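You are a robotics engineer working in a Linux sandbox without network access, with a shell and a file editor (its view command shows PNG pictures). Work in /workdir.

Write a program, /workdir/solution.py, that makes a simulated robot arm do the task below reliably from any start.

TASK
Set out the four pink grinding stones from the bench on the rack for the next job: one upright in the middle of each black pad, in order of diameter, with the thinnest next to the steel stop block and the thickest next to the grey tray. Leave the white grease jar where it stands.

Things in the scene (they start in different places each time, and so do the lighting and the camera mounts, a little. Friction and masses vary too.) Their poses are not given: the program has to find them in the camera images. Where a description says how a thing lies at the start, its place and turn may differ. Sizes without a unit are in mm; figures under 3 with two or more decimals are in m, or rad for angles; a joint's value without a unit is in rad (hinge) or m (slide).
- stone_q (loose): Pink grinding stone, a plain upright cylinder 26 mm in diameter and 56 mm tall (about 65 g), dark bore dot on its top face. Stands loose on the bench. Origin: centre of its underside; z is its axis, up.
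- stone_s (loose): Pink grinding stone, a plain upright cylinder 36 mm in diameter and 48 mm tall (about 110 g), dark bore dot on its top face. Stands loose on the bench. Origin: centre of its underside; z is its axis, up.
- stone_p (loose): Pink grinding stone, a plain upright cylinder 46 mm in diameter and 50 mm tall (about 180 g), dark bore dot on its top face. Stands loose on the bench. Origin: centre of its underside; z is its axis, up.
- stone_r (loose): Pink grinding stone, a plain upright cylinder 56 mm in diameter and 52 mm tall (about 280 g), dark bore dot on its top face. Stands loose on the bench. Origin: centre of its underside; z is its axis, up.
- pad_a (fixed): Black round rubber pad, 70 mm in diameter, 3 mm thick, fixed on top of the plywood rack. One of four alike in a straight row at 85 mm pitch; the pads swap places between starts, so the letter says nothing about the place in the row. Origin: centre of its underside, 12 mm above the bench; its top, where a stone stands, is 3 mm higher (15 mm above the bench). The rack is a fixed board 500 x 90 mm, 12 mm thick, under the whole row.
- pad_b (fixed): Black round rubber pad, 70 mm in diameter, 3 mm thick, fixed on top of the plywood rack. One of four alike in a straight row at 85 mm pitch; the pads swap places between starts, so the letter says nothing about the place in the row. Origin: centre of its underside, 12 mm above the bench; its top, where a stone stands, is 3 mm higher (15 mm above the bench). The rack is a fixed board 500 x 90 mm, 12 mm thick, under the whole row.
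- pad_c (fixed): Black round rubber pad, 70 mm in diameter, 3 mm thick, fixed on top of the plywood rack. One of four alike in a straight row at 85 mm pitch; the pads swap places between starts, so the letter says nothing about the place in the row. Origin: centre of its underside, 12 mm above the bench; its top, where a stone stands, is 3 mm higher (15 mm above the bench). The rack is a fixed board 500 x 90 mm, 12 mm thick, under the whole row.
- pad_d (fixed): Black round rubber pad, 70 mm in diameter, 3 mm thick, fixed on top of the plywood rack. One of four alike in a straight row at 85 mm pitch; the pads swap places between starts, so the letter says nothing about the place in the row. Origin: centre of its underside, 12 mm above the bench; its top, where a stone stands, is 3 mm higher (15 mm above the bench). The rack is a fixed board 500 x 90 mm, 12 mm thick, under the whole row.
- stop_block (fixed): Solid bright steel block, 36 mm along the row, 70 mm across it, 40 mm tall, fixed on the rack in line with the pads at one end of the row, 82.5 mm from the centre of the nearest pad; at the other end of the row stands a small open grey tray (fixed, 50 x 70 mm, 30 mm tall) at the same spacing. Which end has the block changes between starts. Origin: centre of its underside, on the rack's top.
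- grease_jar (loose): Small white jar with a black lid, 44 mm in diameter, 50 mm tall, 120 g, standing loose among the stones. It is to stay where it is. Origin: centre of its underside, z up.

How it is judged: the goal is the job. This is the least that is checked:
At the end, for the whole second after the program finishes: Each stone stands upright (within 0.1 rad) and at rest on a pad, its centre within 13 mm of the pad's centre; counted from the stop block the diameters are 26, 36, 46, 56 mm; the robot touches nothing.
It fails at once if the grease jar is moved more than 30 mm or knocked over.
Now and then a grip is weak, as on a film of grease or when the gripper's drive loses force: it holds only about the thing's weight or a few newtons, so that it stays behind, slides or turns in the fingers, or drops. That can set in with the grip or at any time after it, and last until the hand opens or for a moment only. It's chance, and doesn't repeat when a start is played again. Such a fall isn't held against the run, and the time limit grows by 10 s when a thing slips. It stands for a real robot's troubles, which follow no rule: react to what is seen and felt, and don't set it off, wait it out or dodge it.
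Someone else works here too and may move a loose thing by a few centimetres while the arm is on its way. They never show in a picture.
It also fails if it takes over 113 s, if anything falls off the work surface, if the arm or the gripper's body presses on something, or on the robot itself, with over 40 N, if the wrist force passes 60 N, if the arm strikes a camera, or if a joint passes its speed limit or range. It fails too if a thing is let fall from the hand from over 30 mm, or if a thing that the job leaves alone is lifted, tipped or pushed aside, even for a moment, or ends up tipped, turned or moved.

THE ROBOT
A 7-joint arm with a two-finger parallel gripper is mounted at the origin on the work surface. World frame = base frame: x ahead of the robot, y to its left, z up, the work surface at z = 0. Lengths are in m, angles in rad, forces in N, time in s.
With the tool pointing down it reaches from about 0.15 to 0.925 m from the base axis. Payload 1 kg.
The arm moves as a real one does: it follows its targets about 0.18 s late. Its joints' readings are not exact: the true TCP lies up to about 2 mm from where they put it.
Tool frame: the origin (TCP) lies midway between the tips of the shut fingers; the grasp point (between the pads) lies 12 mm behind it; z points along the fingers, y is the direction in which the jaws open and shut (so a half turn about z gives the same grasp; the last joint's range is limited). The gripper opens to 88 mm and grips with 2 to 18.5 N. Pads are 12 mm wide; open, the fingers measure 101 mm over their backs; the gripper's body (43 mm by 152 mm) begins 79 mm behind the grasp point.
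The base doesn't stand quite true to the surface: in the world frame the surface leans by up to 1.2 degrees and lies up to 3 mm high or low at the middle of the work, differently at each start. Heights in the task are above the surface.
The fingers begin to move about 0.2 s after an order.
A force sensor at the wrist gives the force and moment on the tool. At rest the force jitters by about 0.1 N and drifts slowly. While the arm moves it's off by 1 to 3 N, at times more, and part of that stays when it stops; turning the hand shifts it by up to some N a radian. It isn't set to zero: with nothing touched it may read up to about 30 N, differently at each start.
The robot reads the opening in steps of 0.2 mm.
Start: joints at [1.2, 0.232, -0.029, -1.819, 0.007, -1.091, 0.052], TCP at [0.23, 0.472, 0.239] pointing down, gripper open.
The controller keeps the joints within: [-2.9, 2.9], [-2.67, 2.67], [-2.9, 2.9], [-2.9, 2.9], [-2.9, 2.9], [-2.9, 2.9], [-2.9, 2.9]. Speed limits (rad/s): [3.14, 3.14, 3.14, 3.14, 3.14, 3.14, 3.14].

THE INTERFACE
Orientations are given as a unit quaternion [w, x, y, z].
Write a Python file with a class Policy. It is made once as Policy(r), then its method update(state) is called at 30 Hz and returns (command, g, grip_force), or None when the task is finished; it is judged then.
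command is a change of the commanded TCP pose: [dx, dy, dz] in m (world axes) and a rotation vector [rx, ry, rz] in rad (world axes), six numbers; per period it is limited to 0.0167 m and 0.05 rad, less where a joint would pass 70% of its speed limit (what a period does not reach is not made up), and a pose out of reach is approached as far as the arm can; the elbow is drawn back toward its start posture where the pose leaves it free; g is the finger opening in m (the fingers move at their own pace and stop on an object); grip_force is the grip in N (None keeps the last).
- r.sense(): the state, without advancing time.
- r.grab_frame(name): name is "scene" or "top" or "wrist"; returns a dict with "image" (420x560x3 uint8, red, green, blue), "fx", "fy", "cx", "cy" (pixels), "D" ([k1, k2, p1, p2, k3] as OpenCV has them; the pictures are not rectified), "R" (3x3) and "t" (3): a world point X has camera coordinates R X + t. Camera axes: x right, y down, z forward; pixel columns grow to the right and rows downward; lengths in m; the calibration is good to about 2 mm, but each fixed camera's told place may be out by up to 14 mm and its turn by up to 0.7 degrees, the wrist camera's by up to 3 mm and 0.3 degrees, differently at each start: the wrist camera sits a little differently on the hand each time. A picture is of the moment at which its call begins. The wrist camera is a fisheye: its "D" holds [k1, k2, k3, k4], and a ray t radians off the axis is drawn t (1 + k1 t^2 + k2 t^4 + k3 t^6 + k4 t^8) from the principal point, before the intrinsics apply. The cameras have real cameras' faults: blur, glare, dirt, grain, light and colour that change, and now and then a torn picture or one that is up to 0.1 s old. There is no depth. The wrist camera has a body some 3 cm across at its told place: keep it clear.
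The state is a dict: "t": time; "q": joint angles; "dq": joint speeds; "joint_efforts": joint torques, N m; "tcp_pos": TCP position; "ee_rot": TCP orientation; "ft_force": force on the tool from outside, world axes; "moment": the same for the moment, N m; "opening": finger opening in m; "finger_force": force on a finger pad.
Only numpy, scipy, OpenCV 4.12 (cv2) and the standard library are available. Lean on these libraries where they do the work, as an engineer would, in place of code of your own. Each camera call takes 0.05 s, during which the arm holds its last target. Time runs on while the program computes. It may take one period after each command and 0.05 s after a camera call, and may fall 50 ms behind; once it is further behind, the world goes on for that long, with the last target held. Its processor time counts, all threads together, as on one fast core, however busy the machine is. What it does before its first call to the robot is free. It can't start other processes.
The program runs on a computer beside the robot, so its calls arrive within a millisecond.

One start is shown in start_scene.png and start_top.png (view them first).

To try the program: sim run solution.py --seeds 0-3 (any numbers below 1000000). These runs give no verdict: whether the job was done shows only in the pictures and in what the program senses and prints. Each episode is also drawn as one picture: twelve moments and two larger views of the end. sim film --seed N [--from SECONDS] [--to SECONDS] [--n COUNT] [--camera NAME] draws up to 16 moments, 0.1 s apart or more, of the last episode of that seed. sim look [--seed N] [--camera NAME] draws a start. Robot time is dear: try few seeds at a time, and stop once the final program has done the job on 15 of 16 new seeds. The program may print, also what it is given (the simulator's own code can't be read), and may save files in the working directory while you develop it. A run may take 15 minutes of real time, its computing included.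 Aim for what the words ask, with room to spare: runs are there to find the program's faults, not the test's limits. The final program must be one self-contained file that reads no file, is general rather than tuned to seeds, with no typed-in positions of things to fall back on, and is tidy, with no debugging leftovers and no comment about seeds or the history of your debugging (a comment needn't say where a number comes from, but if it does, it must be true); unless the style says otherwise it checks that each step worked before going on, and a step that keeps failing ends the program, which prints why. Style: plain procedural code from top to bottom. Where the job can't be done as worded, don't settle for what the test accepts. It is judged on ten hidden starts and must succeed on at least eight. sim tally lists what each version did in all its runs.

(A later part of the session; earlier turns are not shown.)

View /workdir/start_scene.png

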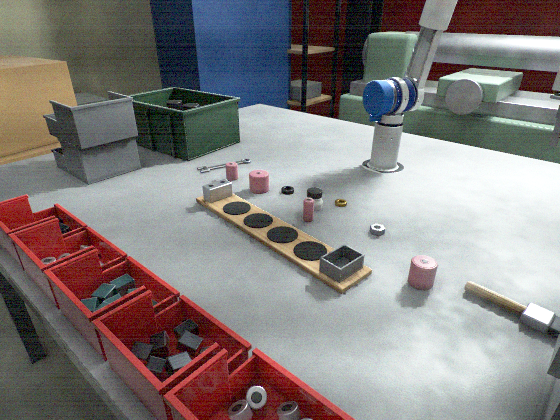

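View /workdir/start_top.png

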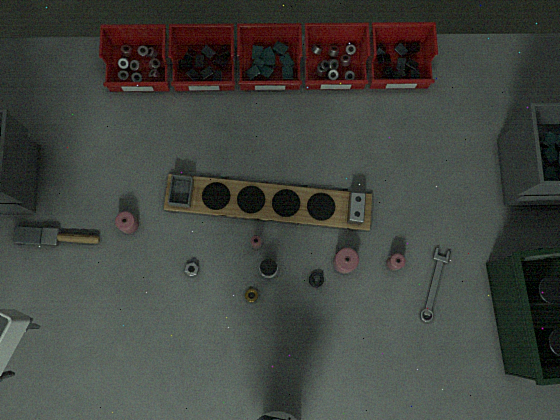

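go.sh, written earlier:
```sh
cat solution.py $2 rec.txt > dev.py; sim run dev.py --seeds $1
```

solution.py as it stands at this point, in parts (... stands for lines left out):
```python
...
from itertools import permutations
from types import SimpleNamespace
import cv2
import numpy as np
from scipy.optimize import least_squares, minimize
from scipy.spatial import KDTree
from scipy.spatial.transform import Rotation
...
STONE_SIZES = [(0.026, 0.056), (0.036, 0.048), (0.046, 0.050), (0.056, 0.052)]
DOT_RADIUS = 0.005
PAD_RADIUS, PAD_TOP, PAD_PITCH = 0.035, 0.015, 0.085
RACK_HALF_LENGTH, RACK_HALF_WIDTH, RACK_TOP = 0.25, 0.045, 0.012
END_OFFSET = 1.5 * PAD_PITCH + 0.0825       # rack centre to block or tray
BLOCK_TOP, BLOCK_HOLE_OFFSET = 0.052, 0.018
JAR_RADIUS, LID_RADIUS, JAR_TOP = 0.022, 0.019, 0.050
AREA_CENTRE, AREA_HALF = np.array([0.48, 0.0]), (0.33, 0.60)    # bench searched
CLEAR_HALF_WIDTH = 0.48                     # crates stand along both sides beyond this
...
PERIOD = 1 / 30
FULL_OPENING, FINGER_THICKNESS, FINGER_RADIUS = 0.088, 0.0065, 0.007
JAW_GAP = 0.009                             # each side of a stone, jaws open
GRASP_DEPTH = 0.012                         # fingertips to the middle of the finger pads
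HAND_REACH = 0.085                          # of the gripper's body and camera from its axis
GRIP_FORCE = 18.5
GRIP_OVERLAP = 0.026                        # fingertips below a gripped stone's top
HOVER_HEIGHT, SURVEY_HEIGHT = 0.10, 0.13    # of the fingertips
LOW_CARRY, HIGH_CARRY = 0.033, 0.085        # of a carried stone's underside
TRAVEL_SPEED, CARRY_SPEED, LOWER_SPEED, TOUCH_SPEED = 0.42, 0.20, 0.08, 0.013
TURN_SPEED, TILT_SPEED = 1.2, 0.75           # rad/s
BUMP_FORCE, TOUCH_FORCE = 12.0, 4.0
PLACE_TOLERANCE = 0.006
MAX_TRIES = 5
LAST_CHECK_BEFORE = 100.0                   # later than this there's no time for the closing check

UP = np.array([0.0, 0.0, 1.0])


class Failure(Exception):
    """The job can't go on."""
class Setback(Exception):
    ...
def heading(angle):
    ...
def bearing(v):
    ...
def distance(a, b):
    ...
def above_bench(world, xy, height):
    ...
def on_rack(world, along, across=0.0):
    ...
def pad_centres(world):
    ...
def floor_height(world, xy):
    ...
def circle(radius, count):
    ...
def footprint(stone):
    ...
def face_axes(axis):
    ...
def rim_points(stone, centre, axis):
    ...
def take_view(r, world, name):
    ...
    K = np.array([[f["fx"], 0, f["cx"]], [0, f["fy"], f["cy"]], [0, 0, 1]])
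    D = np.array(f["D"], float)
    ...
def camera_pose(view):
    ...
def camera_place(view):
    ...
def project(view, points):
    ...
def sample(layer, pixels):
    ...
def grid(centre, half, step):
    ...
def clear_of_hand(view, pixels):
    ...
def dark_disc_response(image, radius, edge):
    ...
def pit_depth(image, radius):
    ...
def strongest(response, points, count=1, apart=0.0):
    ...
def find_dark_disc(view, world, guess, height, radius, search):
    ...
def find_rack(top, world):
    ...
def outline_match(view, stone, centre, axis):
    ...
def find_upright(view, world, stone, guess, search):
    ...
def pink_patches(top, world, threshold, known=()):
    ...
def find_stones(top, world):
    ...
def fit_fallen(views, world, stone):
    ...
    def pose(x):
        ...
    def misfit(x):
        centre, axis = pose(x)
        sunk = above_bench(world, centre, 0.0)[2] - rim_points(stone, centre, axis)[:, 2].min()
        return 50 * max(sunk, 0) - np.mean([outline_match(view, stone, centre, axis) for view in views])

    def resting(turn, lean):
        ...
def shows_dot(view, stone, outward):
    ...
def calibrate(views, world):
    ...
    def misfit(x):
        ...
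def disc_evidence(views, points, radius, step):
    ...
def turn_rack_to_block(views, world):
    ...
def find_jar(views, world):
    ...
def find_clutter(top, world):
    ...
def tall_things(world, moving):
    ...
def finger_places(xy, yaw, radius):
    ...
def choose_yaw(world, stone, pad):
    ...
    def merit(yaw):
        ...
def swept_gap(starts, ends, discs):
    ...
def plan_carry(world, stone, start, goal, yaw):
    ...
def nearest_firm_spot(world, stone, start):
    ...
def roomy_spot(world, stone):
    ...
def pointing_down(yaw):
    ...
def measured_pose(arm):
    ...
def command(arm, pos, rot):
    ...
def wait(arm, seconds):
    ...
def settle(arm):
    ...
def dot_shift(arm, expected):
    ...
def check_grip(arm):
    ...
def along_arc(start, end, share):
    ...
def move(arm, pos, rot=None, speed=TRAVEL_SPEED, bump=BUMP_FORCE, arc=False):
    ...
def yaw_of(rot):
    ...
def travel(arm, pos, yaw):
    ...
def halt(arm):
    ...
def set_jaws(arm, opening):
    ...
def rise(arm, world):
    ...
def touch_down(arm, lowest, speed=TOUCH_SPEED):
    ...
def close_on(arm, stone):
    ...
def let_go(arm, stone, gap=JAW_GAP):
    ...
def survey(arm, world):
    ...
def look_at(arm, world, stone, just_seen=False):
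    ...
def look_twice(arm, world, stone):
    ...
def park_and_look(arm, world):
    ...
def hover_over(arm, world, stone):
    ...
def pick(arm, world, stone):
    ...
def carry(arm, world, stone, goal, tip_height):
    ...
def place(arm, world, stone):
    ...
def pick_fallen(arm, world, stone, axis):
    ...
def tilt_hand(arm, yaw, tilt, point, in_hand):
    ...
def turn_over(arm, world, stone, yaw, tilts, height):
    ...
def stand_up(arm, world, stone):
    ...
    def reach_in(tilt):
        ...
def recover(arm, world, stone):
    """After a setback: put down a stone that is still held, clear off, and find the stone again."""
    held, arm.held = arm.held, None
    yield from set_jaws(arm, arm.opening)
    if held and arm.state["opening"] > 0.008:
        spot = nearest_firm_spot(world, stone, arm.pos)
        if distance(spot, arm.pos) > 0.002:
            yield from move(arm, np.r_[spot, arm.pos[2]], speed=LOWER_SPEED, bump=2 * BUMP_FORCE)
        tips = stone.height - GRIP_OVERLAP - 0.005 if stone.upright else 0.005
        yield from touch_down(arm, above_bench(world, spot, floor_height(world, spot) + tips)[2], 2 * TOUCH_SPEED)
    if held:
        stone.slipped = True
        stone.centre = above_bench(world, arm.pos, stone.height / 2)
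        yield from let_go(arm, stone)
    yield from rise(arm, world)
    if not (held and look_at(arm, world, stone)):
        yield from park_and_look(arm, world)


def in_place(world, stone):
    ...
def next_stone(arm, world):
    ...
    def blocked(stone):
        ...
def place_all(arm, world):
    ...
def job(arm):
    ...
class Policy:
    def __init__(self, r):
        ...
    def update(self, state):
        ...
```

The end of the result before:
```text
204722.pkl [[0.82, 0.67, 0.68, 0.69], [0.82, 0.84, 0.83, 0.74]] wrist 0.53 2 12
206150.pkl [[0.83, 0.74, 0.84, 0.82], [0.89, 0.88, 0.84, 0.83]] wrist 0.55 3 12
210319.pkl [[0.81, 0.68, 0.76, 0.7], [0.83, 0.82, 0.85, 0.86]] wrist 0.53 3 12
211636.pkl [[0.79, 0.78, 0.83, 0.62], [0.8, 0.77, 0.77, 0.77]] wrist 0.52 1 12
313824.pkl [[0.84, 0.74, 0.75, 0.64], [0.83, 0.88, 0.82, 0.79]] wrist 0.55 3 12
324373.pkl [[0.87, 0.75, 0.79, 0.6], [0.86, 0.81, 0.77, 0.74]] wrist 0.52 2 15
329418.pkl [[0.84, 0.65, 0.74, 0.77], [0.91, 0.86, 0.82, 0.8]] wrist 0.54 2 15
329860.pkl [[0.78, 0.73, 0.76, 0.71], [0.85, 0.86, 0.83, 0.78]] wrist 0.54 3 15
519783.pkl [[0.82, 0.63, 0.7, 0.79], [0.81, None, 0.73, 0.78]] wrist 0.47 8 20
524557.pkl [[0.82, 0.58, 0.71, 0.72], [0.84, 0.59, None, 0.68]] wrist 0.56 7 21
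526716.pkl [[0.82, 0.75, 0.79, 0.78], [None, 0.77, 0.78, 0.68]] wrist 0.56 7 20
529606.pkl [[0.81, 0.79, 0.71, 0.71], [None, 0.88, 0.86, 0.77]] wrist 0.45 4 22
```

```bash
cd /workdir; rm d/run_*; sed -i "s/st\['t'\] > 112 and/st['t'] > 121 and/" rec.txt; sh go.sh 20-23 drop.txt | grep -v "off \[\|plan "
```

```text
seed 20: ran (109.58 s, 2.43 s of it while the program computed)
  peaks (forces smoothed over 0.04 s; joint_speed as a share of its limit): {'wrist_N': 21.27, 'joint_speed': 0.68}; upsets: ['stone_q was moved 26 mm at 1.6 s']
  printed:
    INJECT 19.1 0.056 0.065
    19.6 s: 56 mm stone: it slid in the fingers
       touch 0.0275 7.9
       touch 0.0076 6.0
    33.5 s: 56 mm stone placed
    INJECT 41.4 0.026 0.088
    42.0 s: 26 mm stone: it dropped out of the hand
       fit [([0.314, -0.049, 0.015, 2.113, -0.036], np.float64(-0.8)), ([0.314, -0.049, 0.016, 2.117, -0.051], np.float64(-0.8)), ([0.314, -0.048, 0.03, 5.334, 0.782], np.float64(-0.74)), ([0.31, -0.037, 0.031, -0.1, 1.361], np.float64(-0.48))]
       touch 0.0086 12.9
       end 0.27
       touch 0.0055 5.5
       touch 0.0104 5.1
    84.1 s: 26 mm stone placed
       touch 0.0084 4.0
    94.4 s: 36 mm stone placed
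       touch 0.008 4.8
    107.9 s: 46 mm stone placed
    done; stones off their pads' centres by [1.4 1.1 1.1 2.2] mm
    d/run_1799221802767.pkl plane [ 0.0007  0.0019 -0.0116] wrist [ 0.0001 -0.0016 -0.0028 -0.0001 -0.0006 -0.0002] jars [[0.444, 0.111, 0.049]]
seed 21: ran (99.95 s, 3.0 s of it while the program computed)
  peaks (forces smoothed over 0.04 s; joint_speed as a share of its limit): {'wrist_N': 28.16, 'joint_speed': 0.69}
  printed:
    INJECT 19.4 0.036 0.089
    19.9 s: 36 mm stone: it dropped out of the hand
       fit [([0.53, 0.187, 0.019, -0.138, 0.076], np.float64(-0.64)), ([0.53, 0.187, 0.018, 3.011, -0.04], np.float64(-0.64)), ([0.531, 0.185, 0.029, 3.279, 1.112], np.float64(-0.65)), ([0.535, 0.185, 0.028, 0.357, 1.877], np.float64(-0.6))]
       end -0.07
    31.1 s: 36 mm stone: the grip went weak
       touch 0.0164 6.0
       fit [([0.537, 0.21, 0.02, 0.111, 0.152], np.float64(-0.68)), ([0.537, 0.21, 0.02, 3.246, -0.123], np.float64(-0.68)), ([0.537, 0.209, 0.029, 3.448, 0.993], np.float64(-0.66)), ([0.542, 0.208, 0.024, 0.251, 1.629], np.float64(-0.5))]
       touch 0.0117 4.3
       end -0.04
    56.4 s: 36 mm stone: the grip went weak
       touch 0.0065 4.3
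       fit [([0.263, 0.273, 0.024, 2.36, 0.063], np.float64(-0.77)), ([0.263, 0.274, 0.025, 2.351, 0.126], np.float64(-0.79)), ([0.262, 0.273, 0.035, 5.361, 0.955], np.float64(-0.73)), ([0.263, 0.272, 0.033, -0.49, 1.854], np.float64(-0.73))]
       touch 0.0118 5.1
       end 0.11
       touch 0.0086 4.7
    INJECT 93.1 0.036 0.048
    93.9 s: 36 mm stone: the hand bumped into something
       short [-0.00252239  0.01115731  0.00176905] [ 0.26556024  0.6030903   0.00416435 -1.72540664  0.01328416 -0.81020029
     -0.25692218]
       short [0.00021367 0.0079683  0.00152051] [ 0.26066477  0.60574053  0.0056957  -1.72147238  0.00531991 -0.81114098
     -0.25108562]
       touch 0.026 6.1
       short [ 0.00231776 -0.01963387 -0.00382593] [ 0.23666597  0.56030111 -0.00245188 -1.6982181  -0.0200474  -0.88730781
     -0.23721126]
    stopped: the 36 mm stone is still not on its pad after 5 tries
    d/run_1799221779620.pkl plane [ 0.0018 -0.0226 -0.0084] wrist [ 0.0009  0.0021 -0.0025 -0.0006 -0.0016 -0.0007] jars [[0.483, 0.171, 0.05]]
seed 22: ran (29.37 s, 1.99 s of it while the program computed)
  peaks (forces smoothed over 0.04 s; joint_speed as a share of its limit): {'wrist_N': 2.52, 'joint_speed': 0.46}
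  printed:
    INJECT 18.4 0.046 0.087
    19.2 s: 46 mm stone: it dropped out of the hand
       fit [([0.518, 0.155, 0.021, 0.622, 0.034], np.float64(-0.73)), ([0.524, 0.155, 0.02, 2.033, -0.0], np.float64(-0.42)), ([0.518, 0.154, 0.031, 3.803, 0.965], np.float64(-0.63)), ([0.517, 0.154, 0.026, 0.469, 1.379], np.float64(-0.66))]
    stopped: the 46 mm stone lies too close to the grease jar to be gripped
    d/run_1799221689278.pkl plane [-0.0015 -0.0132 -0.0055] wrist [ 0.0017  0.0006 -0.0052  0.0001  0.0002  0.0011] jars [[0.489, 0.189, 0.047]]
seed 23: ran (108.2 s, 2.4 s of it while the program computed)
  peaks (forces smoothed over 0.04 s; joint_speed as a share of its limit): {'wrist_N': 28.72, 'joint_speed': 0.52}; upsets: ['stone_q was moved 27 mm at 2.9 s']
  printed:
    INJECT 15.5 0.026 0.085
    16.0 s: 26 mm stone: it dropped out of the hand
       fit [([0.485, 0.085, 0.022, -0.869, 0.156], np.float64(-0.81)), ([0.485, 0.085, 0.019, 2.294, -0.045], np.float64(-0.8)), ([0.485, 0.085, 0.022, 5.421, 0.146], np.float64(-0.81)), ([0.48, 0.09, 0.031, 0.032, 1.616], np.float64(-0.39))]
       touch 0.0129 4.1
       end -0.02
       touch 0.0026 0.0
    INJECT 57.2 0.026 0.048
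       short [0.00722241 0.00451627 0.00901079] [ 0.26518368  0.59609879 -0.00951531 -1.72122016  0.00947979 -0.80541125
     -0.25486579]
    58.7 s: 26 mm stone: the hand bumped into something
       touch 0.0221 4.4
       short [-0.00695169 -0.00407244 -0.00893292] [ 0.2489616   0.54715411  0.00648831 -1.72430748 -0.0040585  -0.86890912
     -0.24543679]
       touch 0.0068 5.0
    69.5 s: 26 mm stone placed
       touch 0.0091 5.8
    79.5 s: 36 mm stone placed
       touch 0.008 5.2
    92.1 s: 56 mm stone placed
       touch 0.0072 5.0
    106.4 s: 46 mm stone placed
    done; stones off their pads' centres by [2.8 1.5 0.8 2. ] mm
    d/run_1799221800222.pkl plane [ 0.003  -0.0058 -0.0108] wrist [-0.001   0.0005  0.     -0.0003  0.0002 -0.0014] jars [[0.477, -0.135, 0.055]]
seed 20 drawn, picture: /workdir/pics/film_42_20.png
seed 21 drawn, picture: /workdir/pics/film_42_21.png
seed 22 drawn, picture: /workdir/pics/film_42_22.png
seed 23 drawn, picture: /workdir/pics/film_42_23.png
4 run
```

```bash
cd /workdir; sim film --seed 22 --from 18.3 --to 19.8 --n 16 --camera scene; python3 - <<'E'
import pickle,numpy as np,cv2
np.set_printoptions(precision=3,suppress=True,linewidth=200)
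log,fr,w=pickle.load(open('d/run_1799221689278.pkl','rb'))
for s in log:
    if 18.3<s['t']<19.3: print(round(s['t'],2),s['tcp_pos'],s['ft_force'].round(1),round(s['opening'],4),round(s['finger_force'],1))
ims=[cv2.resize(cv2.imdecode(f['image'],1)[170:290,225:345,::-1],(300,300),interpolation=cv2.INTER_CUBIC) for f in fr if 17.9<f['time']<19.3][:6]
log,fr,w=pickle.load(open('d/run_1799221779620.pkl','rb'))
for s in log[::2]:
    if 30.2<s['t']<31.2 or 55.5<s['t']<56.5: print(round(s['t'],2),s['tcp_pos'],s['ft_force'].round(1),round(s['opening'],4),round(s['finger_force'],1))
tops=[cv2.resize(cv2.imdecode(f['image'],1)[130:330,110:310,::-1],(450,450),interpolation=cv2.INTER_CUBIC) for f in fr if f['name']=='top'][::3]
W=1800
pad=lambda a:np.pad(a,((0,0),(0,max(0,W-a.shape[1])),(0,0)))[:,:W]
cv2.imwrite('m.png',np.vstack([pad(np.hstack(ims)),pad(np.hstack(tops))]))
E
```

View /workdir/m.png

```text
picture: /workdir/pics/part_3_22.png
18.34 [0.57  0.035 0.055] [ -1.8  -4.5 -12.2] 0.0457 18.5
18.38 [0.572 0.039 0.054] [ -1.3  -4.7 -12.4] 0.0457 18.5
18.41 [0.575 0.043 0.054] [ -1.5  -4.9 -12. ] 0.0457 18.5
18.44 [0.577 0.046 0.054] [ -1.9  -6.2 -11. ] 0.0457 18.5
18.48 [0.578 0.05  0.054] [ -1.5  -5.8 -11.3] 0.0457 18.5
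18.51 [0.581 0.053 0.054] [ -1.7  -6.1 -11. ] 0.0457 18.5
18.54 [0.583 0.057 0.054] [ -1.6  -6.  -11. ] 0.0457 18.5
18.57 [0.586 0.061 0.054] [ -1.9  -5.3 -10.2] 0.0457 18.5
18.66 [0.592 0.07  0.054] [ -5.7  -3.9 -12.8] 0.0469 3.2
18.69 [0.594 0.073 0.054] [-2.6 -5.5 -9. ] 0.0472 0.6
18.73 [0.595 0.076 0.054] [-2.3 -5.6 -9.5] 0.0472 0.0
18.76 [0.597 0.078 0.054] [-1.8 -5.2 -9.1] 0.0472 0.0
18.79 [0.598 0.08  0.054] [-1.8 -5.2 -8.4] 0.0472 0.0
18.82 [0.599 0.082 0.054] [-1.7 -5.5 -9.5] 0.0472 0.0
18.86 [0.6   0.083 0.054] [-2.5 -5.4 -9.9] 0.0472 0.0
18.89 [0.601 0.085 0.054] [-2.5 -5.6 -9.9] 0.045 0.0
18.93 [0.602 0.086 0.054] [ -2.4  -5.7 -10. ] 0.0408 0.0
18.96 [0.603 0.087 0.054] [-2.6 -5.5 -9.3] 0.0356 0.0
18.99 [0.603 0.088 0.054] [-2.4 -5.5 -9. ] 0.0299 0.0
19.02 [0.603 0.089 0.054] [-3.1 -5.1 -8.9] 0.024 0.2
19.06 [0.603 0.089 0.054] [-2.6 -5.4 -9. ] 0.0178 0.2
19.09 [0.604 0.089 0.054] [-2.3 -5.6 -9.1] 0.0116 0.1
19.12 [0.604 0.09  0.054] [-2.5 -5.6 -9.2] 0.0059 0.1
19.16 [0.604 0.09  0.054] [-2.4 -5.4 -9.2] 0.003 5.0
19.19 [0.604 0.09  0.054] [-2.6 -4.7 -8.6] 0.0017 8.1
19.23 [0.604 0.09  0.054] [-2.6 -4.9 -9. ] 0.001 6.9
19.26 [0.604 0.09  0.054] [-2.5 -5.2 -9.1] 0.0005 5.8
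19.29 [0.604 0.091 0.054] [-2.4 -5.  -9. ] 0.0005 4.8
30.22 [0.531 0.185 0.023] [-3.2  2.8 -0.7] 0.0541 0.0
30.28 [0.531 0.185 0.02 ] [-3.1  2.5 -0.2] 0.0541 0.0
30.35 [0.531 0.185 0.019] [-3.   2.3 -0.7] 0.0541 0.0
30.42 [0.531 0.185 0.018] [-3.   2.5 -0.3] 0.0541 0.0
30.48 [0.531 0.185 0.017] [-3.1  2.5 -0.4] 0.0541 0.0
30.55 [0.531 0.185 0.017] [-3.1  2.4 -0.1] 0.0541 0.0
30.62 [0.532 0.185 0.017] [-3.2  2.5 -0.3] 0.0541 0.0
30.68 [0.531 0.185 0.017] [-3.1  2.3 -0.2] 0.0541 0.0
30.75 [0.531 0.185 0.017] [-3.   2.4 -0.4] 0.0541 0.0
30.82 [0.531 0.185 0.017] [-3.1  2.5 -0.3] 0.0477 0.0
30.88 [0.531 0.186 0.017] [-3.4  2.5  0.9] 0.0378 17.1
30.95 [0.531 0.186 0.017] [-3.6  2.6  1.8] 0.0375 16.9
31.02 [0.531 0.186 0.017] [-3.9  2.5  2.4] 0.0375 16.9
31.08 [0.532 0.186 0.017] [-3.   2.7  1.3] 0.0353 7.8
31.15 [0.532 0.185 0.017] [-2.9  2.5  0.4] 0.0358 3.1
55.55 [0.271 0.267 0.015] [-3.3  2.  -0.4] 0.0541 0.0
55.62 [0.272 0.266 0.015] [-2.9  2.2  0.1] 0.0541 0.0
55.68 [0.272 0.266 0.015] [-2.9  2.4  0.5] 0.0541 0.0
55.75 [0.271 0.267 0.015] [-3.1  2.3  0.9] 0.0541 0.0
55.82 [0.271 0.267 0.014] [-3.3  2.2  0.3] 0.0541 0.0
55.88 [0.271 0.267 0.014] [-3.4  1.7  0.3] 0.0541 0.0
55.95 [0.271 0.268 0.014] [-3.   2.1  0.1] 0.0541 0.0
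56.02 [0.271 0.268 0.014] [-3.2  2.   0.1] 0.0541 0.0
56.08 [0.271 0.268 0.014] [-3.2  2.1 -0.2] 0.0477 0.0
56.15 [0.271 0.267 0.014] [-3.8  2.   0. ] 0.0368 0.9
56.22 [0.271 0.267 0.014] [-3.1  2.1  0.3] 0.0356 18.4
56.28 [0.271 0.267 0.014] [-3.   2.2  0.3] 0.0356 18.4
56.35 [0.271 0.267 0.014] [-3.3  1.8 -0.1] 0.0356 11.1
56.42 [0.271 0.267 0.014] [-3.1  2.  -0.2] 0.0358 6.8
56.48 [0.271 0.267 0.015] [-3.1  2.1 -0.5] 0.0358 6.6
```

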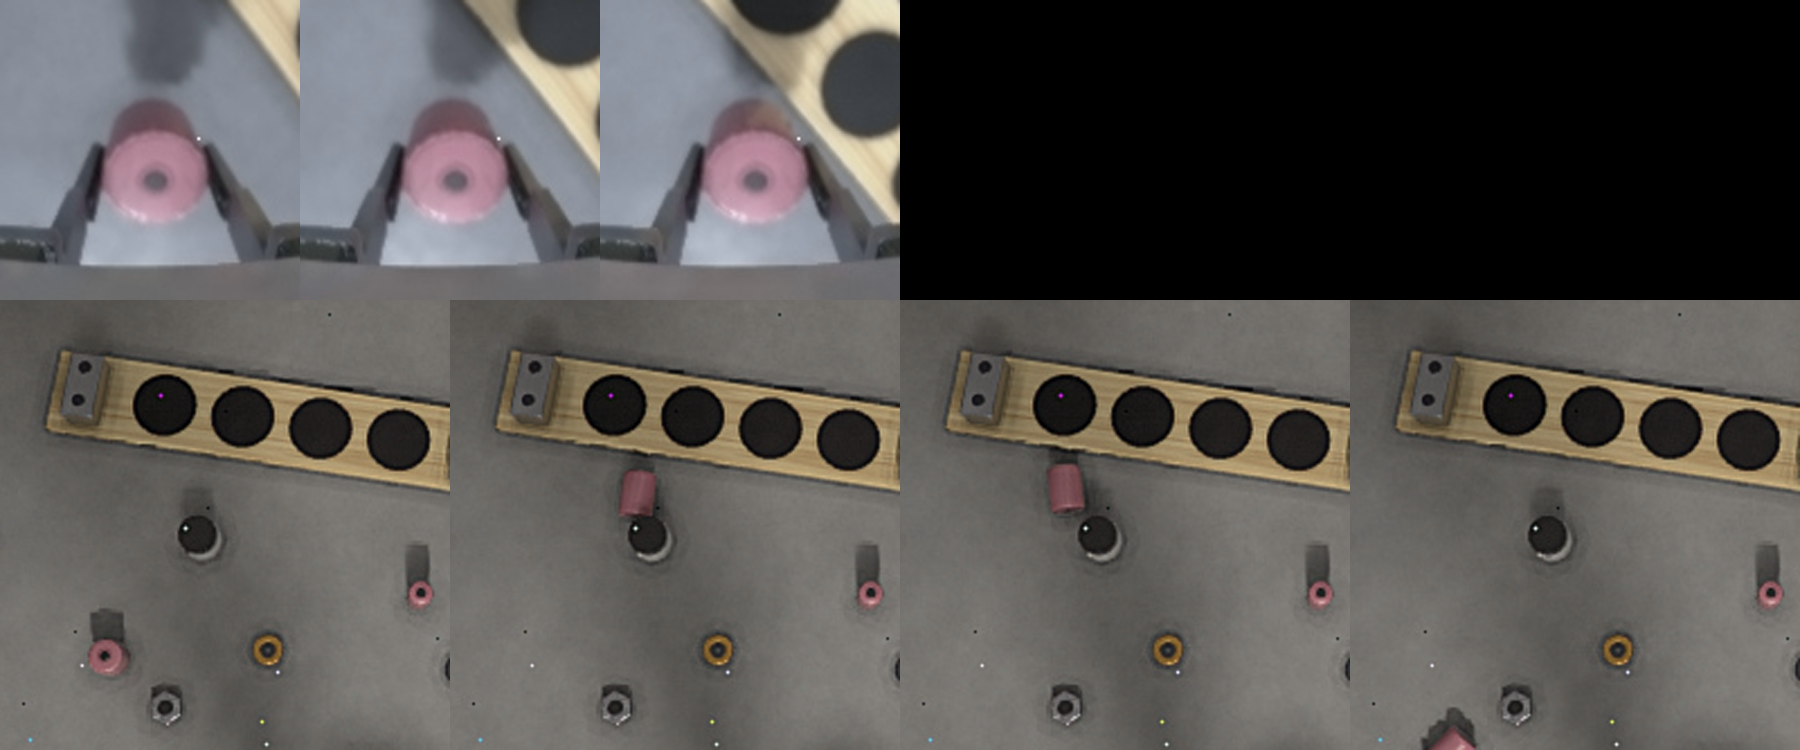

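```bash
cd /workdir; python3 - <<'E'
exec(open('ed.py').read())
rep("MAX_TRIES = 5\n","MAX_TRIES = 6\n")
rep('''        return 50 * max(sunk, 0) - np.mean([outline_match(view, stone, centre, axis) for view in views])
''','''        unlikely = 50 * max(sunk - 0.002, 0) + 0.1 * np.sin(2 * x[4]) ** 2    # leaning needs a prop
        return unlikely - np.mean([outline_match(view, stone, centre, axis) for view in views])
''')
rep('''            yield from move(arm, np.r_[spot, arm.pos[2]], speed=LOWER_SPEED, bump=2 * BUMP_FORCE)
''','''            for pos in (arm.pos + UP * 0.008, np.r_[spot, arm.pos[2] + 0.008]):
                yield from move(arm, pos, speed=LOWER_SPEED, bump=2 * BUMP_FORCE)
''')
s=''.join(l for l in s.splitlines(True) if 'print("   ' not in l)
save()
E
cat -n solution.py
```

```text
     1	"""Set four grinding stones out on the rack, thinnest next to the stop block.
     2	
     3	The top camera gives the layout.  A sweep with the wrist camera then measures the
     4	bench's lean, both cameras' mounting errors and the pads.  Each stone is found again
     5	just before it is gripped, carried low round the other things, set down by feel
     6	and checked.  A stone that slips is looked for, stood up if need be, and taken again.
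     7	"""
     8	from itertools import permutations
     9	from types import SimpleNamespace
    10	
    11	import cv2
    12	import numpy as np
    13	from scipy.optimize import least_squares, minimize
    14	from scipy.spatial import KDTree
    15	from scipy.spatial.transform import Rotation
    16	
    17	cv2.setNumThreads(1)
    18	
    19	# The things, in m.
    20	STONE_SIZES = [(0.026, 0.056), (0.036, 0.048), (0.046, 0.050), (0.056, 0.052)]
    21	DOT_RADIUS = 0.005
    22	PAD_RADIUS, PAD_TOP, PAD_PITCH = 0.035, 0.015, 0.085
    23	RACK_HALF_LENGTH, RACK_HALF_WIDTH, RACK_TOP = 0.25, 0.045, 0.012
    24	END_OFFSET = 1.5 * PAD_PITCH + 0.0825       # rack centre to block or tray
    25	BLOCK_TOP, BLOCK_HOLE_OFFSET = 0.052, 0.018
    26	JAR_RADIUS, LID_RADIUS, JAR_TOP = 0.022, 0.019, 0.050
    27	AREA_CENTRE, AREA_HALF = np.array([0.48, 0.0]), (0.33, 0.60)    # bench searched
    28	CLEAR_HALF_WIDTH = 0.48                     # crates stand along both sides beyond this
    29	
    30	# The hand and its motions, in m, N and s.  Heights are above the bench.
    31	PERIOD = 1 / 30
    32	FULL_OPENING, FINGER_THICKNESS, FINGER_RADIUS = 0.088, 0.0065, 0.007
    33	JAW_GAP = 0.009                             # each side of a stone, jaws open
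    34	GRASP_DEPTH = 0.012                         # fingertips to the middle of the finger pads
    35	HAND_REACH = 0.085                          # of the gripper's body and camera from its axis
    36	GRIP_FORCE = 18.5
    37	GRIP_OVERLAP = 0.026                        # fingertips below a gripped stone's top
    38	HOVER_HEIGHT, SURVEY_HEIGHT = 0.10, 0.13    # of the fingertips
    39	LOW_CARRY, HIGH_CARRY = 0.033, 0.085        # of a carried stone's underside
    40	TRAVEL_SPEED, CARRY_SPEED, LOWER_SPEED, TOUCH_SPEED = 0.42, 0.20, 0.08, 0.013
    41	TURN_SPEED, TILT_SPEED = 1.2, 0.75           # rad/s
    42	BUMP_FORCE, TOUCH_FORCE = 12.0, 4.0
    43	PLACE_TOLERANCE = 0.006
    44	MAX_TRIES = 6
    45	LAST_CHECK_BEFORE = 100.0                   # later than this there's no time for the closing check
    46	
    47	UP = np.array([0.0, 0.0, 1.0])
    48	
    49	
    50	class Failure(Exception):
    51	    """The job can't go on."""
    52	
    53	
    54	class Setback(Exception):
    55	    """A step didn't work and can be tried again."""
    56	
    57	
    58	# ---------------------------------------------------------------- geometry
    59	
    60	def heading(angle):
    61	    return np.array([np.cos(angle), np.sin(angle)])
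    62	
    63	
    64	def bearing(v):
    65	    return np.arctan2(v[1], v[0])
    66	
    67	
    68	def distance(a, b):
    69	    return np.linalg.norm(np.asarray(a)[..., :2] - np.asarray(b)[..., :2], axis=-1)
    70	
    71	
    72	def above_bench(world, xy, height):
    73	    """The point(s) a given height above the leaning bench."""
    74	    xy = np.asarray(xy)[..., :2]
    75	    z = world.plane[0] + (xy - AREA_CENTRE) @ world.plane[1:] + height
    76	    return np.concatenate([xy, z[..., None]], axis=-1)
    77	
    78	
    79	def on_rack(world, along, across=0.0):
    80	    """Bench position of rack coordinates; 'along' runs from the block to the tray."""
    81	    x, y, angle = world.rack
    82	    return np.array([x, y]) + along * heading(angle) + across * heading(angle + np.pi / 2)
    83	
    84	
    85	def pad_centres(world):
    86	    return np.array([on_rack(world, (i - 1.5) * PAD_PITCH) for i in range(4)])
    87	
    88	
    89	def floor_height(world, xy):
    90	    """Height above the bench of the bench, rack or pad at the place(s) xy."""
    91	    offset, angle = xy[..., :2] - world.rack[:2], world.rack[2]
    92	    on_board = ((np.abs(offset @ heading(angle)) < RACK_HALF_LENGTH)
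    93	                & (np.abs(offset @ heading(angle + np.pi / 2)) < RACK_HALF_WIDTH))
    94	    on_pad = distance(xy[..., None, :], pad_centres(world)).min(axis=-1) < PAD_RADIUS
    95	    return np.where(on_pad, PAD_TOP, on_board * RACK_TOP)
    96	
    97	
    98	def circle(radius, count):
    99	    return radius * heading(np.arange(count) * 2 * np.pi / count).T
   100	
   101	
   102	def footprint(stone):
   103	    return stone.radius if stone.upright else np.hypot(stone.radius, stone.height / 2)
   104	
   105	
   106	def face_axes(axis):
   107	    """Two unit vectors square to an axis and to each other."""
   108	    return np.linalg.svd(axis[None])[2][1:]
   109	
   110	
   111	def rim_points(stone, centre, axis):
   112	    ring = circle(stone.radius, 32) @ face_axes(axis)
   113	    half = axis * stone.height / 2
   114	    return np.vstack([centre + half + ring, centre - half + ring])
   115	
   116	
   117	# ---------------------------------------------------------------- cameras
   118	
   119	def take_view(r, world, name):
   120	    """The median of three pictures, white-balanced on the grey bench."""
   121	    frames = [r.grab_frame(name) for _ in range(3)]
   122	    a, b, c = (f["image"] for f in frames)
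   123	    image = np.maximum(np.minimum(a, b), np.minimum(np.maximum(a, b), c)).astype(np.float32)
   124	    f = frames[-1]
   125	    K = np.array([[f["fx"], 0, f["cx"]], [0, f["fy"], f["cy"]], [0, 0, 1]])
   126	    D = np.array(f["D"], float)
   127	    if name != "wrist":
   128	        image = cv2.undistort(image, K, D)
   129	    image /= np.median(image[70:260:4, 120:440:4], axis=(0, 1)) + 1
   130	    red, green, blue = cv2.split(cv2.GaussianBlur(image, (0, 0), 0.7))
   131	    pink = np.minimum(red + blue - 2 * green, 2 * (red - green)) / np.maximum((red + green + blue) / 3, 0.8)
   132	    pink *= np.clip((red - 0.35) / 0.4, 0, 1)   # black things can pick up a red sheen
   133	    grey = cv2.cvtColor(image, cv2.COLOR_RGB2GRAY)
   134	    return SimpleNamespace(
   135	        name=name, K=K, D=D, R=np.array(f["R"]), t=np.array(f["t"]), mount=world.mount[name],
   136	        light=np.log(grey + 0.1), yellow=green - blue, pink=np.maximum(pink, 0))
   137	
   138	
   139	def camera_pose(view):
   140	    """R and t of a view, corrected for its camera's mounting error."""
   141	    turn = cv2.Rodrigues(view.mount[:3])[0]
   142	    return turn @ view.R, turn @ view.t + view.mount[3:]
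   143	
   144	
   145	def camera_place(view):
   146	    R, t = camera_pose(view)
   147	    return -R.T @ t
   148	
   149	
   150	def project(view, points):
   151	    R, t = camera_pose(view)
   152	    p = points @ R.T + t
   153	    flat = p[..., :2] / np.maximum(p[..., 2:], 1e-3)
   154	    if view.name == "wrist":
   155	        return cv2.fisheye.distortPoints(flat.reshape(-1, 1, 2), view.K, view.D).reshape(flat.shape)
   156	    return flat * view.K.diagonal()[:2] + view.K[:2, 2]
   157	
   158	
   159	def sample(layer, pixels):
   160	    return cv2.remap(layer, pixels.astype(np.float32), None, cv2.INTER_LINEAR,
   161	                     borderMode=cv2.BORDER_REPLICATE)
   162	
   163	
   164	def grid(centre, half, step):
   165	    xs, ys = (np.arange(-round(h / step), round(h / step) + 1) * step for h in half)
   166	    return np.stack(np.meshgrid(xs, ys, indexing="ij"), axis=-1) + centre[:2]
   167	
   168	
   169	def clear_of_hand(view, pixels):
   170	    """Which pixels show the bench rather than the gripper."""
   171	    if view.name != "wrist":
   172	        return np.ones(pixels.shape[:-1], bool)
   173	    u, v = np.moveaxis(pixels - view.K[:2, 2], -1, 0)
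   174	    return ((v < 12) | ((np.abs(u) < 26) & (v < 60))) & (np.hypot(u, v) < 180)
   175	
   176	
   177	def dark_disc_response(image, radius, edge):
   178	    """How much darker a disc is, at each pixel, just inside its rim than just outside."""
   179	    reach = int(radius + 3 * edge)
   180	    x = np.arange(-reach, reach + 1)
   181	    off_rim = np.hypot(x[:, None], x) - radius
   182	    kernel = off_rim * np.exp(-0.5 * (off_rim / edge) ** 2)
   183	    kernel /= np.where(kernel > 0, kernel[kernel > 0].sum(), -kernel[kernel < 0].sum())
   184	    return cv2.filter2D(image, -1, kernel, borderType=cv2.BORDER_REPLICATE)
   185	
   186	
   187	def pit_depth(image, radius):
   188	    """How much darker each pixel is than the darkest point of a ring round it."""
   189	    x = np.arange(-int(radius) - 1, int(radius) + 2)
   190	    ring = (np.abs(np.hypot(x[:, None], x) - radius) < 0.6).astype(np.uint8)
   191	    image = cv2.GaussianBlur(image, (0, 0), radius / 6)
   192	    return cv2.erode(image, ring) - image
   193	
   194	
   195	def strongest(response, points, count=1, apart=0.0):
   196	    """The highest peaks of a map, as (point, strength)."""
   197	    response, peaks = response.copy(), []
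   198	    for _ in range(count):
   199	        i = np.unravel_index(response.argmax(), response.shape)
   200	        peaks.append((points[i], response[i]))
   201	        response[distance(points, points[i]) <= apart] = -np.inf
   202	    return peaks
   203	
   204	
   205	def find_dark_disc(view, world, guess, height, radius, search):
   206	    """Centre and contrast of a level dark disc near a guess."""
   207	    step, edge = radius / 20 if radius < 0.01 else 0.0005, 0.002
   208	    reach = search + radius + 3 * edge
   209	    points = above_bench(world, grid(guess, (reach, reach), step), height)
   210	    response = dark_disc_response(sample(view.light, project(view, points)), radius / step, edge / step)
   211	    response[distance(points, guess) > search] = -np.inf
   212	    return strongest(response, points)[0]
   213	
   214	
   215	# ---------------------------------------------------------------- finding things
   216	
   217	def find_rack(top, world):
   218	    """Centre and direction of the row of pads: four discs that are holes in the wood's colour."""
   219	    step = 0.002
   220	    points = above_bench(world, grid(AREA_CENTRE, AREA_HALF, step), PAD_TOP)
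   221	    pixels = project(top, points)
   222	    response = np.minimum(*(dark_disc_response(sample(layer, pixels), PAD_RADIUS / step, 2)
   223	                            for layer in (top.light, 4 * top.yellow)))
   224	    best = 0.0
   225	    for (a, _), (b, _) in permutations(strongest(response, points, 6, 0.06), 2):
   226	        for first in range(3) if abs(distance(a, b) - PAD_PITCH) < 0.006 else ():
   227	            row = a + np.outer(np.arange(4) - first, b - a)
   228	            score = sum(response[distance(points, pad) < 0.006].max(initial=0) for pad in row)
   229	            if score > best:
   230	                best, world.rack = score, np.r_[row.mean(axis=0)[:2], bearing(b - a)]
   231	    return best > 1.0
   232	
   233	
   234	def outline_match(view, stone, centre, axis):
   235	    """How fully the pink ends at a stone's expected outline: 0 not at all, 1 a perfect edge."""
   236	    pixels = project(view, rim_points(stone, centre, axis)).astype(np.float32)
   237	    hull = cv2.convexHull(pixels)[:, 0]
   238	    hull = np.vstack([hull, hull[:1]])
   239	    run = np.r_[0, np.cumsum(distance(hull[1:], hull[:-1]))]
   240	    outline = np.column_stack([np.interp(np.arange(40) * run[-1] / 40, run, c) for c in hull.T])
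   241	    tangents = np.roll(outline, -1, axis=0) - np.roll(outline, 1, axis=0)
   242	    normals = tangents[:, ::-1] * (1, -1) / (np.linalg.norm(tangents, axis=1, keepdims=True) + 1e-6)
   243	    margin = 2.5 if view.name == "wrist" else 1.2
   244	    inner = (outline + outline.mean(axis=0)) / 2
   245	    body, inside, outside = sample(view.pink, np.array([inner, outline - margin * normals, outline + margin * normals]))
   246	    level = max(np.median(body), 0.08)
   247	    return np.mean(np.minimum(inside, level) - np.minimum(outside, level)) / level
   248	
   249	
   250	def find_upright(view, world, stone, guess, search):
   251	    """Centre of the top face of this stone if it stands near the guess, or None."""
   252	    step, reach = 0.001, search + 0.012
   253	    points = above_bench(world, grid(guess, (reach, reach), step), floor_height(world, guess) + stone.height)
   254	    pixels = project(view, points)
   255	    response = pit_depth(sample(view.light, pixels), 1.6 * DOT_RADIUS / step)
   256	    response[cv2.blur(sample(view.pink, pixels), (19, 19)) < 0.04] = 0
   257	    best, best_match = None, 0.35
   258	    for dot, contrast in strongest(response, points, 4, 0.012):
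   259	        if contrast < 0.04:
   260	            break
   261	        height, eye = floor_height(world, dot) + stone.height, camera_place(view)
   262	        dot = eye + (dot - eye) * (eye[2] - above_bench(world, dot, height)[2]) / (eye[2] - dot[2])
   263	        dot, _ = find_dark_disc(view, world, dot, height, DOT_RADIUS, 0.003)
   264	        match = outline_match(view, stone, dot - UP * stone.height / 2, UP)
   265	        others = [s for s in world.stones if s is not stone]
   266	        if view.name == "wrist":    # its colours are too blurred to tell sizes apart
   267	            is_other = any(s.upright and distance(dot, s.centre) < s.radius + stone.radius - 0.01 for s in others)
   268	        else:
   269	            is_other = any(outline_match(view, s, dot - UP * s.height / 2, UP) > match for s in others)
   270	        if match > best_match and not is_other:
   271	            best, best_match = dot, match
   272	    return best
   273	
   274	
   275	def pink_patches(top, world, threshold, known=()):
   276	    """Middles of the stone-sized pink patches on the bench, smallest first, leaving out known stones."""
   277	    step, pink = 0.002, top.pink.copy()
   278	    for stone in known:
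   279	        hull = cv2.convexHull(project(top, rim_points(stone, stone.centre, UP)).round().astype(np.int32))
   280	        cv2.fillConvexPoly(pink, hull, 0)
   281	    points = above_bench(world, grid(AREA_CENTRE, AREA_HALF, step), 0.03)
   282	    mask = (sample(pink, project(top, points)) > threshold).astype(np.uint8)
   283	    cv2.drawContours(mask, cv2.findContours(mask, cv2.RETR_EXTERNAL, cv2.CHAIN_APPROX_SIMPLE)[0], -1, 1, cv2.FILLED)
   284	    mask = cv2.morphologyEx(mask, cv2.MORPH_OPEN, np.ones((4, 4), np.uint8))
   285	    _, labels, stats, _ = cv2.connectedComponentsWithStats(mask)
   286	    areas = stats[:, cv2.CC_STAT_AREA] * step ** 2
   287	    at_edge = {0, *labels[0], *labels[-1], *labels[:, 0], *labels[:, -1]}
   288	    return [points[labels == i].mean(axis=0) for i in np.argsort(areas) if i not in at_edge and 3e-4 < areas[i] < 8e-3]
   289	
   290	
   291	def find_stones(top, world):
   292	    """Place the stones from the top view; one not seen standing gets a left-over pink patch."""
< truncated lines 293-674 >
...nge(3)], axis=0)
   675	        if np.linalg.norm(shift) < 6:
   676	            dot = stone.pixel + shift
   677	    arm.held = SimpleNamespace(opening=arm.state["opening"], weak_periods=0, dot=dot, next_look=arm.state["t"] + 0.5)
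   678	
   679	
   680	def let_go(arm, stone, gap=JAW_GAP):
   681	    arm.held = None
   682	    yield from set_jaws(arm, 2 * (stone.radius + gap))
   683	    if arm.state["opening"] < 2 * stone.radius + gap:
   684	        raise Failure("the jaws don't open")
   685	
   686	
   687	# ---------------------------------------------------------------- steps of the job
   688	
   689	def survey(arm, world):
   690	    """Learn the layout: first from the top camera, then closely with the wrist camera."""
   691	    for _ in range(MAX_TRIES):
   692	        top = take_view(arm.r, world, "top")
   693	        if find_rack(top, world) and find_stones(top, world):
   694	            break
   695	        yield from wait(arm, 0.3)
   696	    else:
   697	        raise Failure("can't find the four pads and the four stones")
   698	    near_side = min(s.centre[0] for s in world.stones) - 0.03
   699	    stops = [(np.array([max(near_side, 0.35), y]), y) for y in np.linspace(0.3, -0.3, 4)]
   700	    for end, yaw in zip(sorted(pad_centres(world)[[0, 3]], key=lambda p: p[1]), (-1.0, 0.8)):
   701	        stops.append((end - 0.1 * heading(yaw), yaw))
   702	    world.top, views = top, [top]
   703	    for xy, yaw in stops:
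   704	        yield from travel(arm, above_bench(world, xy, SURVEY_HEIGHT), yaw)
   705	        views.append(take_view(arm.r, world, "wrist"))
   706	    calibrate(views, world)
   707	    turn_rack_to_block(views, world)
   708	    world.jars = find_jar(views, world)
   709	    world.clutter = find_clutter(top, world)
   710	
   711	
   712	def look_at(arm, world, stone, just_seen=False):
   713	    """Update this stone's place, and its neighbours', from a wrist view; true if it is seen standing.
   714	
   715	    If it was just seen, its outline in the same place will do when the dot is hidden.
   716	    """
   717	    view = take_view(arm.r, world, "wrist")
   718	    dot = find_upright(view, world, stone, stone.centre, 0.06)
   719	    if dot is not None:
   720	        stone.centre = dot - UP * stone.height / 2
   721	    stone.upright = dot is not None or (just_seen and outline_match(view, stone, stone.centre, UP) > 0.4)
   722	    stone.pixel = project(view, stone.centre + UP * stone.height / 2)
   723	    for other in world.stones:
   724	        in_sight = distance(other.centre, arm.pos) < 0.25 and clear_of_hand(view, project(view, other.centre))
   725	        if other is not stone and other.upright and in_sight:
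   726	            dot = find_upright(view, world, other, other.centre, 0.06)
   727	            if dot is not None:
   728	                other.centre = dot - UP * other.height / 2
   729	    return stone.upright
   730	
   731	
   732	def look_twice(arm, world, stone):
   733	    """Look at a stone from above, and once more from aside in case glare or dirt hid its dot."""
   734	    if not look_at(arm, world, stone):
   735	        sides = arm.pos[:2] + 0.07 * heading(yaw_of(arm.rot) + np.array([-2.4, 2.4])).T
   736	        aside = min(sides, key=lambda xy: distance(xy, AREA_CENTRE))
   737	        yield from move(arm, above_bench(world, aside, HOVER_HEIGHT))
   738	        look_at(arm, world, stone)
   739	    return stone.upright
   740	
   741	
   742	def park_and_look(arm, world):
   743	    """Take the arm out of the top camera's way and find all the stones again."""
   744	    pos, rot = arm.park
   745	    yield from travel(arm, pos, yaw_of(rot))
   746	    world.top = take_view(arm.r, world, "top")
   747	    find_stones(world.top, world)
   748	
   749	
   750	def hover_over(arm, world, stone):
   751	    yaw = choose_yaw(world, stone, pad_centres(world)[stone.index])
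   752	    arm.opening = 2 * (stone.radius + JAW_GAP)
   753	    yield from travel(arm, above_bench(world, stone.centre, HOVER_HEIGHT), yaw)
   754	
   755	
   756	def pick(arm, world, stone):
   757	    """Grip the upright stone under the hand, looking again at each stage of the way down."""
   758	    for _ in range(MAX_TRIES):
   759	        if distance(stone.centre, arm.pos) > 0.005:
   760	            yield from rise(arm, world)
   761	            yield from hover_over(arm, world, stone)
   762	        for tips, speed in ((0.008, CARRY_SPEED), (-GRIP_OVERLAP, LOWER_SPEED)):
   763	            yield from move(arm, stone.centre + UP * (stone.height / 2 + tips), speed=speed, bump=8.0)
   764	            if not look_at(arm, world, stone, just_seen=True):
   765	                raise Setback("lost sight of it on the way down")
   766	            if distance(stone.centre, arm.pos) > 0.005:
   767	                break
   768	        else:
   769	            yield from close_on(arm, stone)
   770	            return
   771	    raise Setback("it keeps shifting under the hand")
   772	
   773	
   774	def carry(arm, world, stone, goal, tip_height):
   775	    """Lift the held stone and take it to above the goal; the fingertips are tip_height above its underside."""
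   776	    waypoints, height = plan_carry(world, stone, arm.pos, goal, yaw_of(arm.rot))
   777	    for xy in [arm.pos[:2]] + waypoints:
   778	        yield from move(arm, above_bench(world, xy, height + tip_height), speed=CARRY_SPEED)
   779	
   780	
   781	def place(arm, world, stone):
   782	    """Take the held stone to its pad, set it down by feel and let go."""
   783	    pad = pad_centres(world)[stone.index]
   784	    yield from carry(arm, world, stone, pad, stone.height - GRIP_OVERLAP)
   785	    resting = above_bench(world, pad, PAD_TOP + stone.height - GRIP_OVERLAP)
   786	    yield from move(arm, resting + UP * 0.008, speed=LOWER_SPEED)
   787	    yield from touch_down(arm, resting[2] - 0.006)
   788	    stone.centre = above_bench(world, pad, PAD_TOP + stone.height / 2)
   789	    yield from let_go(arm, stone)
   790	    yield from rise(arm, world)
   791	
   792	
   793	def pick_fallen(arm, world, stone, axis):
   794	    """Grip a fallen stone from above, across its diameter; returns the hand's yaw."""
   795	    near = bearing(stone.centre)
   796	    yaw = near + (bearing(axis) - near + np.pi / 2) % np.pi - np.pi / 2
   797	    if axis[2] > 0.98:
   798	        yaw = yaw_of(arm.rot)
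   799	    fingers = finger_places(stone.centre, yaw, stone.radius + JAW_GAP)
   800	    if (distance(fingers[:, None], world.jars) < JAR_RADIUS + FINGER_RADIUS).any():
   801	        raise Failure(f"the {stone.name} lies too close to the grease jar to be gripped")
   802	    lowest = above_bench(world, stone.centre, floor_height(world, fingers).max() + 0.004)[2]
   803	    tips = np.r_[stone.centre[:2], max(stone.centre[2] - GRASP_DEPTH, lowest)]
   804	    yield from travel(arm, above_bench(world, tips, HOVER_HEIGHT), yaw)
   805	    yield from move(arm, tips, speed=LOWER_SPEED, bump=8.0)
   806	    yield from close_on(arm, stone)
   807	    return yaw
   808	
   809	
   810	def tilt_hand(arm, yaw, tilt, point, in_hand):
   811	    """Tilt the hand about its jaws' axis, bringing a point given in the tool frame to a place."""
   812	    rot = pointing_down(yaw) * Rotation.from_euler("y", tilt)
   813	    yield from move(arm, point - rot.apply(in_hand), rot, speed=LOWER_SPEED)
   814	
   815	
   816	def turn_over(arm, world, stone, yaw, tilts, height):
   817	    """Turn the held stone just above the bench from one tilt of the hand to another, and set it down."""
   818	    in_hand, spot = arm.rot.inv().apply(stone.centre - arm.pos), stone.centre[:2]
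   819	    for tilt in tilts:
   820	        yield from tilt_hand(arm, yaw, tilt, above_bench(world, spot, footprint(stone) + 0.01), in_hand)
   821	    yield from tilt_hand(arm, yaw, tilts[-1], above_bench(world, spot, height + 0.007), in_hand)
   822	    yield from touch_down(arm, arm.pos[2] - 0.014)
   823	    stone.centre = above_bench(world, spot, height)
   824	    yield from let_go(arm, stone)
   825	
   826	
   827	def stand_up(arm, world, stone):
   828	    """Take a fallen stone to a roomy spot and turn it upright there, a quarter turn for each grip."""
   829	    view = take_view(arm.r, world, "wrist")
   830	    stone.centre, axis = fit_fallen([world.top, view], world, stone)
   831	    lying = axis[2] < np.cos(np.pi / 4)
   832	    upside_down = not lying and stone.slipped and not shows_dot(view, stone, axis)
   833	    if axis[2] > 0.98 and not upside_down:
   834	        stone.upright = True
   835	        return
   836	    yaw = yield from pick_fallen(arm, world, stone, axis)
   837	    tilt = np.arctan2(axis[:2] @ heading(yaw), axis[2])
   838	    tilt -= lying * np.sign(tilt) * np.pi / 2
   839	
   840	    grip_offset = stone.centre - arm.pos
   841	    tip_height = arm.pos[2] - rim_points(stone, stone.centre, axis)[:, 2].min()
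   842	    spot = roomy_spot(world, stone)
   843	    yield from carry(arm, world, stone, spot, tip_height)
   844	    yaw = min((bearing(spot) + side * np.pi / 2 for side in (-1, 1)), key=lambda y: abs(y - yaw))
   845	    yield from travel(arm, arm.pos, yaw)
   846	    stone.centre = arm.pos + grip_offset
   847	    yield from turn_over(arm, world, stone, yaw, [tilt], stone.radius if lying else stone.height / 2)
   848	
   849	    def reach_in(tilt):
   850	        grasp = above_bench(world, stone.centre, 0.018)
   851	        grasp[2] = max(grasp[2], stone.centre[2])
   852	        yield from tilt_hand(arm, yaw, tilt, grasp, -UP * GRASP_DEPTH)
   853	
   854	    tilt = np.pi / 4
   855	    if upside_down:
   856	        yield from reach_in(tilt)
   857	        yield from close_on(arm, stone)
   858	        yield from turn_over(arm, world, stone, yaw, [tilt, -tilt], stone.radius)
   859	    if lying or upside_down:
   860	        yield from reach_in(-tilt)      # the camera now faces one end
   861	        if shows_dot(take_view(arm.r, world, "wrist"), stone, np.r_[heading(yaw), 0.0]):
   862	            tilt = -tilt
   863	        else:
   864	            yield from reach_in(tilt)
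   865	        yield from close_on(arm, stone)
   866	        yield from turn_over(arm, world, stone, yaw, [tilt, -tilt], stone.height / 2)
   867	    stone.upright = True
   868	    yield from rise(arm, world)
   869	
   870	
   871	def recover(arm, world, stone):
   872	    """After a setback: put down a stone that is still held, clear off, and find the stone again."""
   873	    held, arm.held = arm.held, None
   874	    yield from set_jaws(arm, arm.opening)
   875	    if held and arm.state["opening"] > 0.008:
   876	        spot = nearest_firm_spot(world, stone, arm.pos)
   877	        if distance(spot, arm.pos) > 0.002:
   878	            for pos in (arm.pos + UP * 0.008, np.r_[spot, arm.pos[2] + 0.008]):
   879	                yield from move(arm, pos, speed=LOWER_SPEED, bump=2 * BUMP_FORCE)
   880	        tips = stone.height - GRIP_OVERLAP - 0.005 if stone.upright else 0.005
   881	        yield from touch_down(arm, above_bench(world, spot, floor_height(world, spot) + tips)[2], 2 * TOUCH_SPEED)
   882	    if held:
   883	        stone.slipped = True
   884	        stone.centre = above_bench(world, arm.pos, stone.height / 2)
   885	        yield from let_go(arm, stone)
   886	    yield from rise(arm, world)
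   887	    if not (held and look_at(arm, world, stone)):
   888	        yield from park_and_look(arm, world)
   889	
   890	
   891	def in_place(world, stone):
   892	    return stone.upright and distance(stone.centre, pad_centres(world)[stone.index]) < PLACE_TOLERANCE
   893	
   894	
   895	def next_stone(arm, world):
   896	    """The stone to see to next: a fallen one first, else the nearest whose pad is free."""
   897	    def blocked(stone):
   898	        pad = pad_centres(world)[stone.index]
   899	        return any(distance(s.centre, pad) < s.radius + stone.radius + 0.015 for s in world.stones if s is not stone)
   900	
   901	    waiting = [s for s in world.stones if not in_place(world, s)]
   902	    return min(waiting, key=lambda s: (s.upright, blocked(s), distance(s.centre, arm.pos)), default=None)
   903	
   904	
   905	def place_all(arm, world):
   906	    """Work until the wrist camera has seen every stone on its pad."""
   907	    while (stone := next_stone(arm, world)) is not None:
   908	        stone.tries += 1
   909	        if stone.tries > MAX_TRIES:
   910	            raise Failure(f"the {stone.name} is still not on its pad after {MAX_TRIES} tries")
   911	        try:
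   912	            was_upright = stone.upright
   913	            yield from hover_over(arm, world, stone)
   914	            if not (yield from look_twice(arm, world, stone)):
   915	                if was_upright:
   916	                    raise Setback("it isn't standing where it was")
   917	                yield from stand_up(arm, world, stone)
   918	            elif not in_place(world, stone):
   919	                yield from pick(arm, world, stone)
   920	                yield from place(arm, world, stone)
   921	                if not (yield from look_twice(arm, world, stone)):
   922	                    raise Setback("it isn't standing on its pad")
   923	                print(f"{arm.state['t']:.1f} s: {stone.name} placed")
   924	        except Setback as reason:
   925	            print(f"{arm.state['t']:.1f} s: {stone.name}: {reason}")
   926	            yield from recover(arm, world, stone)
   927	
   928	
   929	def job(arm):
   930	    stones = [SimpleNamespace(index=i, name=f"{d * 1000:.0f} mm stone", radius=d / 2, height=h,
   931	                              centre=None, pixel=None, upright=False, slipped=False, tries=0) for i, (d, h) in enumerate(STONE_SIZES)]
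   932	    world = SimpleNamespace(plane=np.zeros(3), mount={"top": np.zeros(6), "wrist": np.zeros(6)},
   933	                            top=None, rack=None, stones=stones, jars=None, clutter=None)
   934	    arm.pos, arm.rot = arm.park = measured_pose(arm)
   935	    yield from survey(arm, world)
   936	    yield from place_all(arm, world)
   937	    if arm.state["t"] < LAST_CHECK_BEFORE:
   938	        yield from park_and_look(arm, world)
   939	        yield from place_all(arm, world)
   940	    errors = distance([s.centre for s in stones], pad_centres(world))
   941	    print("done; stones off their pads' centres by", np.round(errors * 1000, 1), "mm")
   942	
   943	
   944	class Policy:
   945	    def __init__(self, r):
   946	        self.arm = SimpleNamespace(r=r, state=None, pos=None, rot=None, park=None, opening=FULL_OPENING, held=None)
   947	        self.steps = job(self.arm)
   948	
   949	    def update(self, state):
   950	        self.arm.state = state
   951	        try:
   952	            return next(self.steps, None)
   953	        except (Failure, Setback) as reason:
   954	            print("stopped:", reason)
   955	            return None
```

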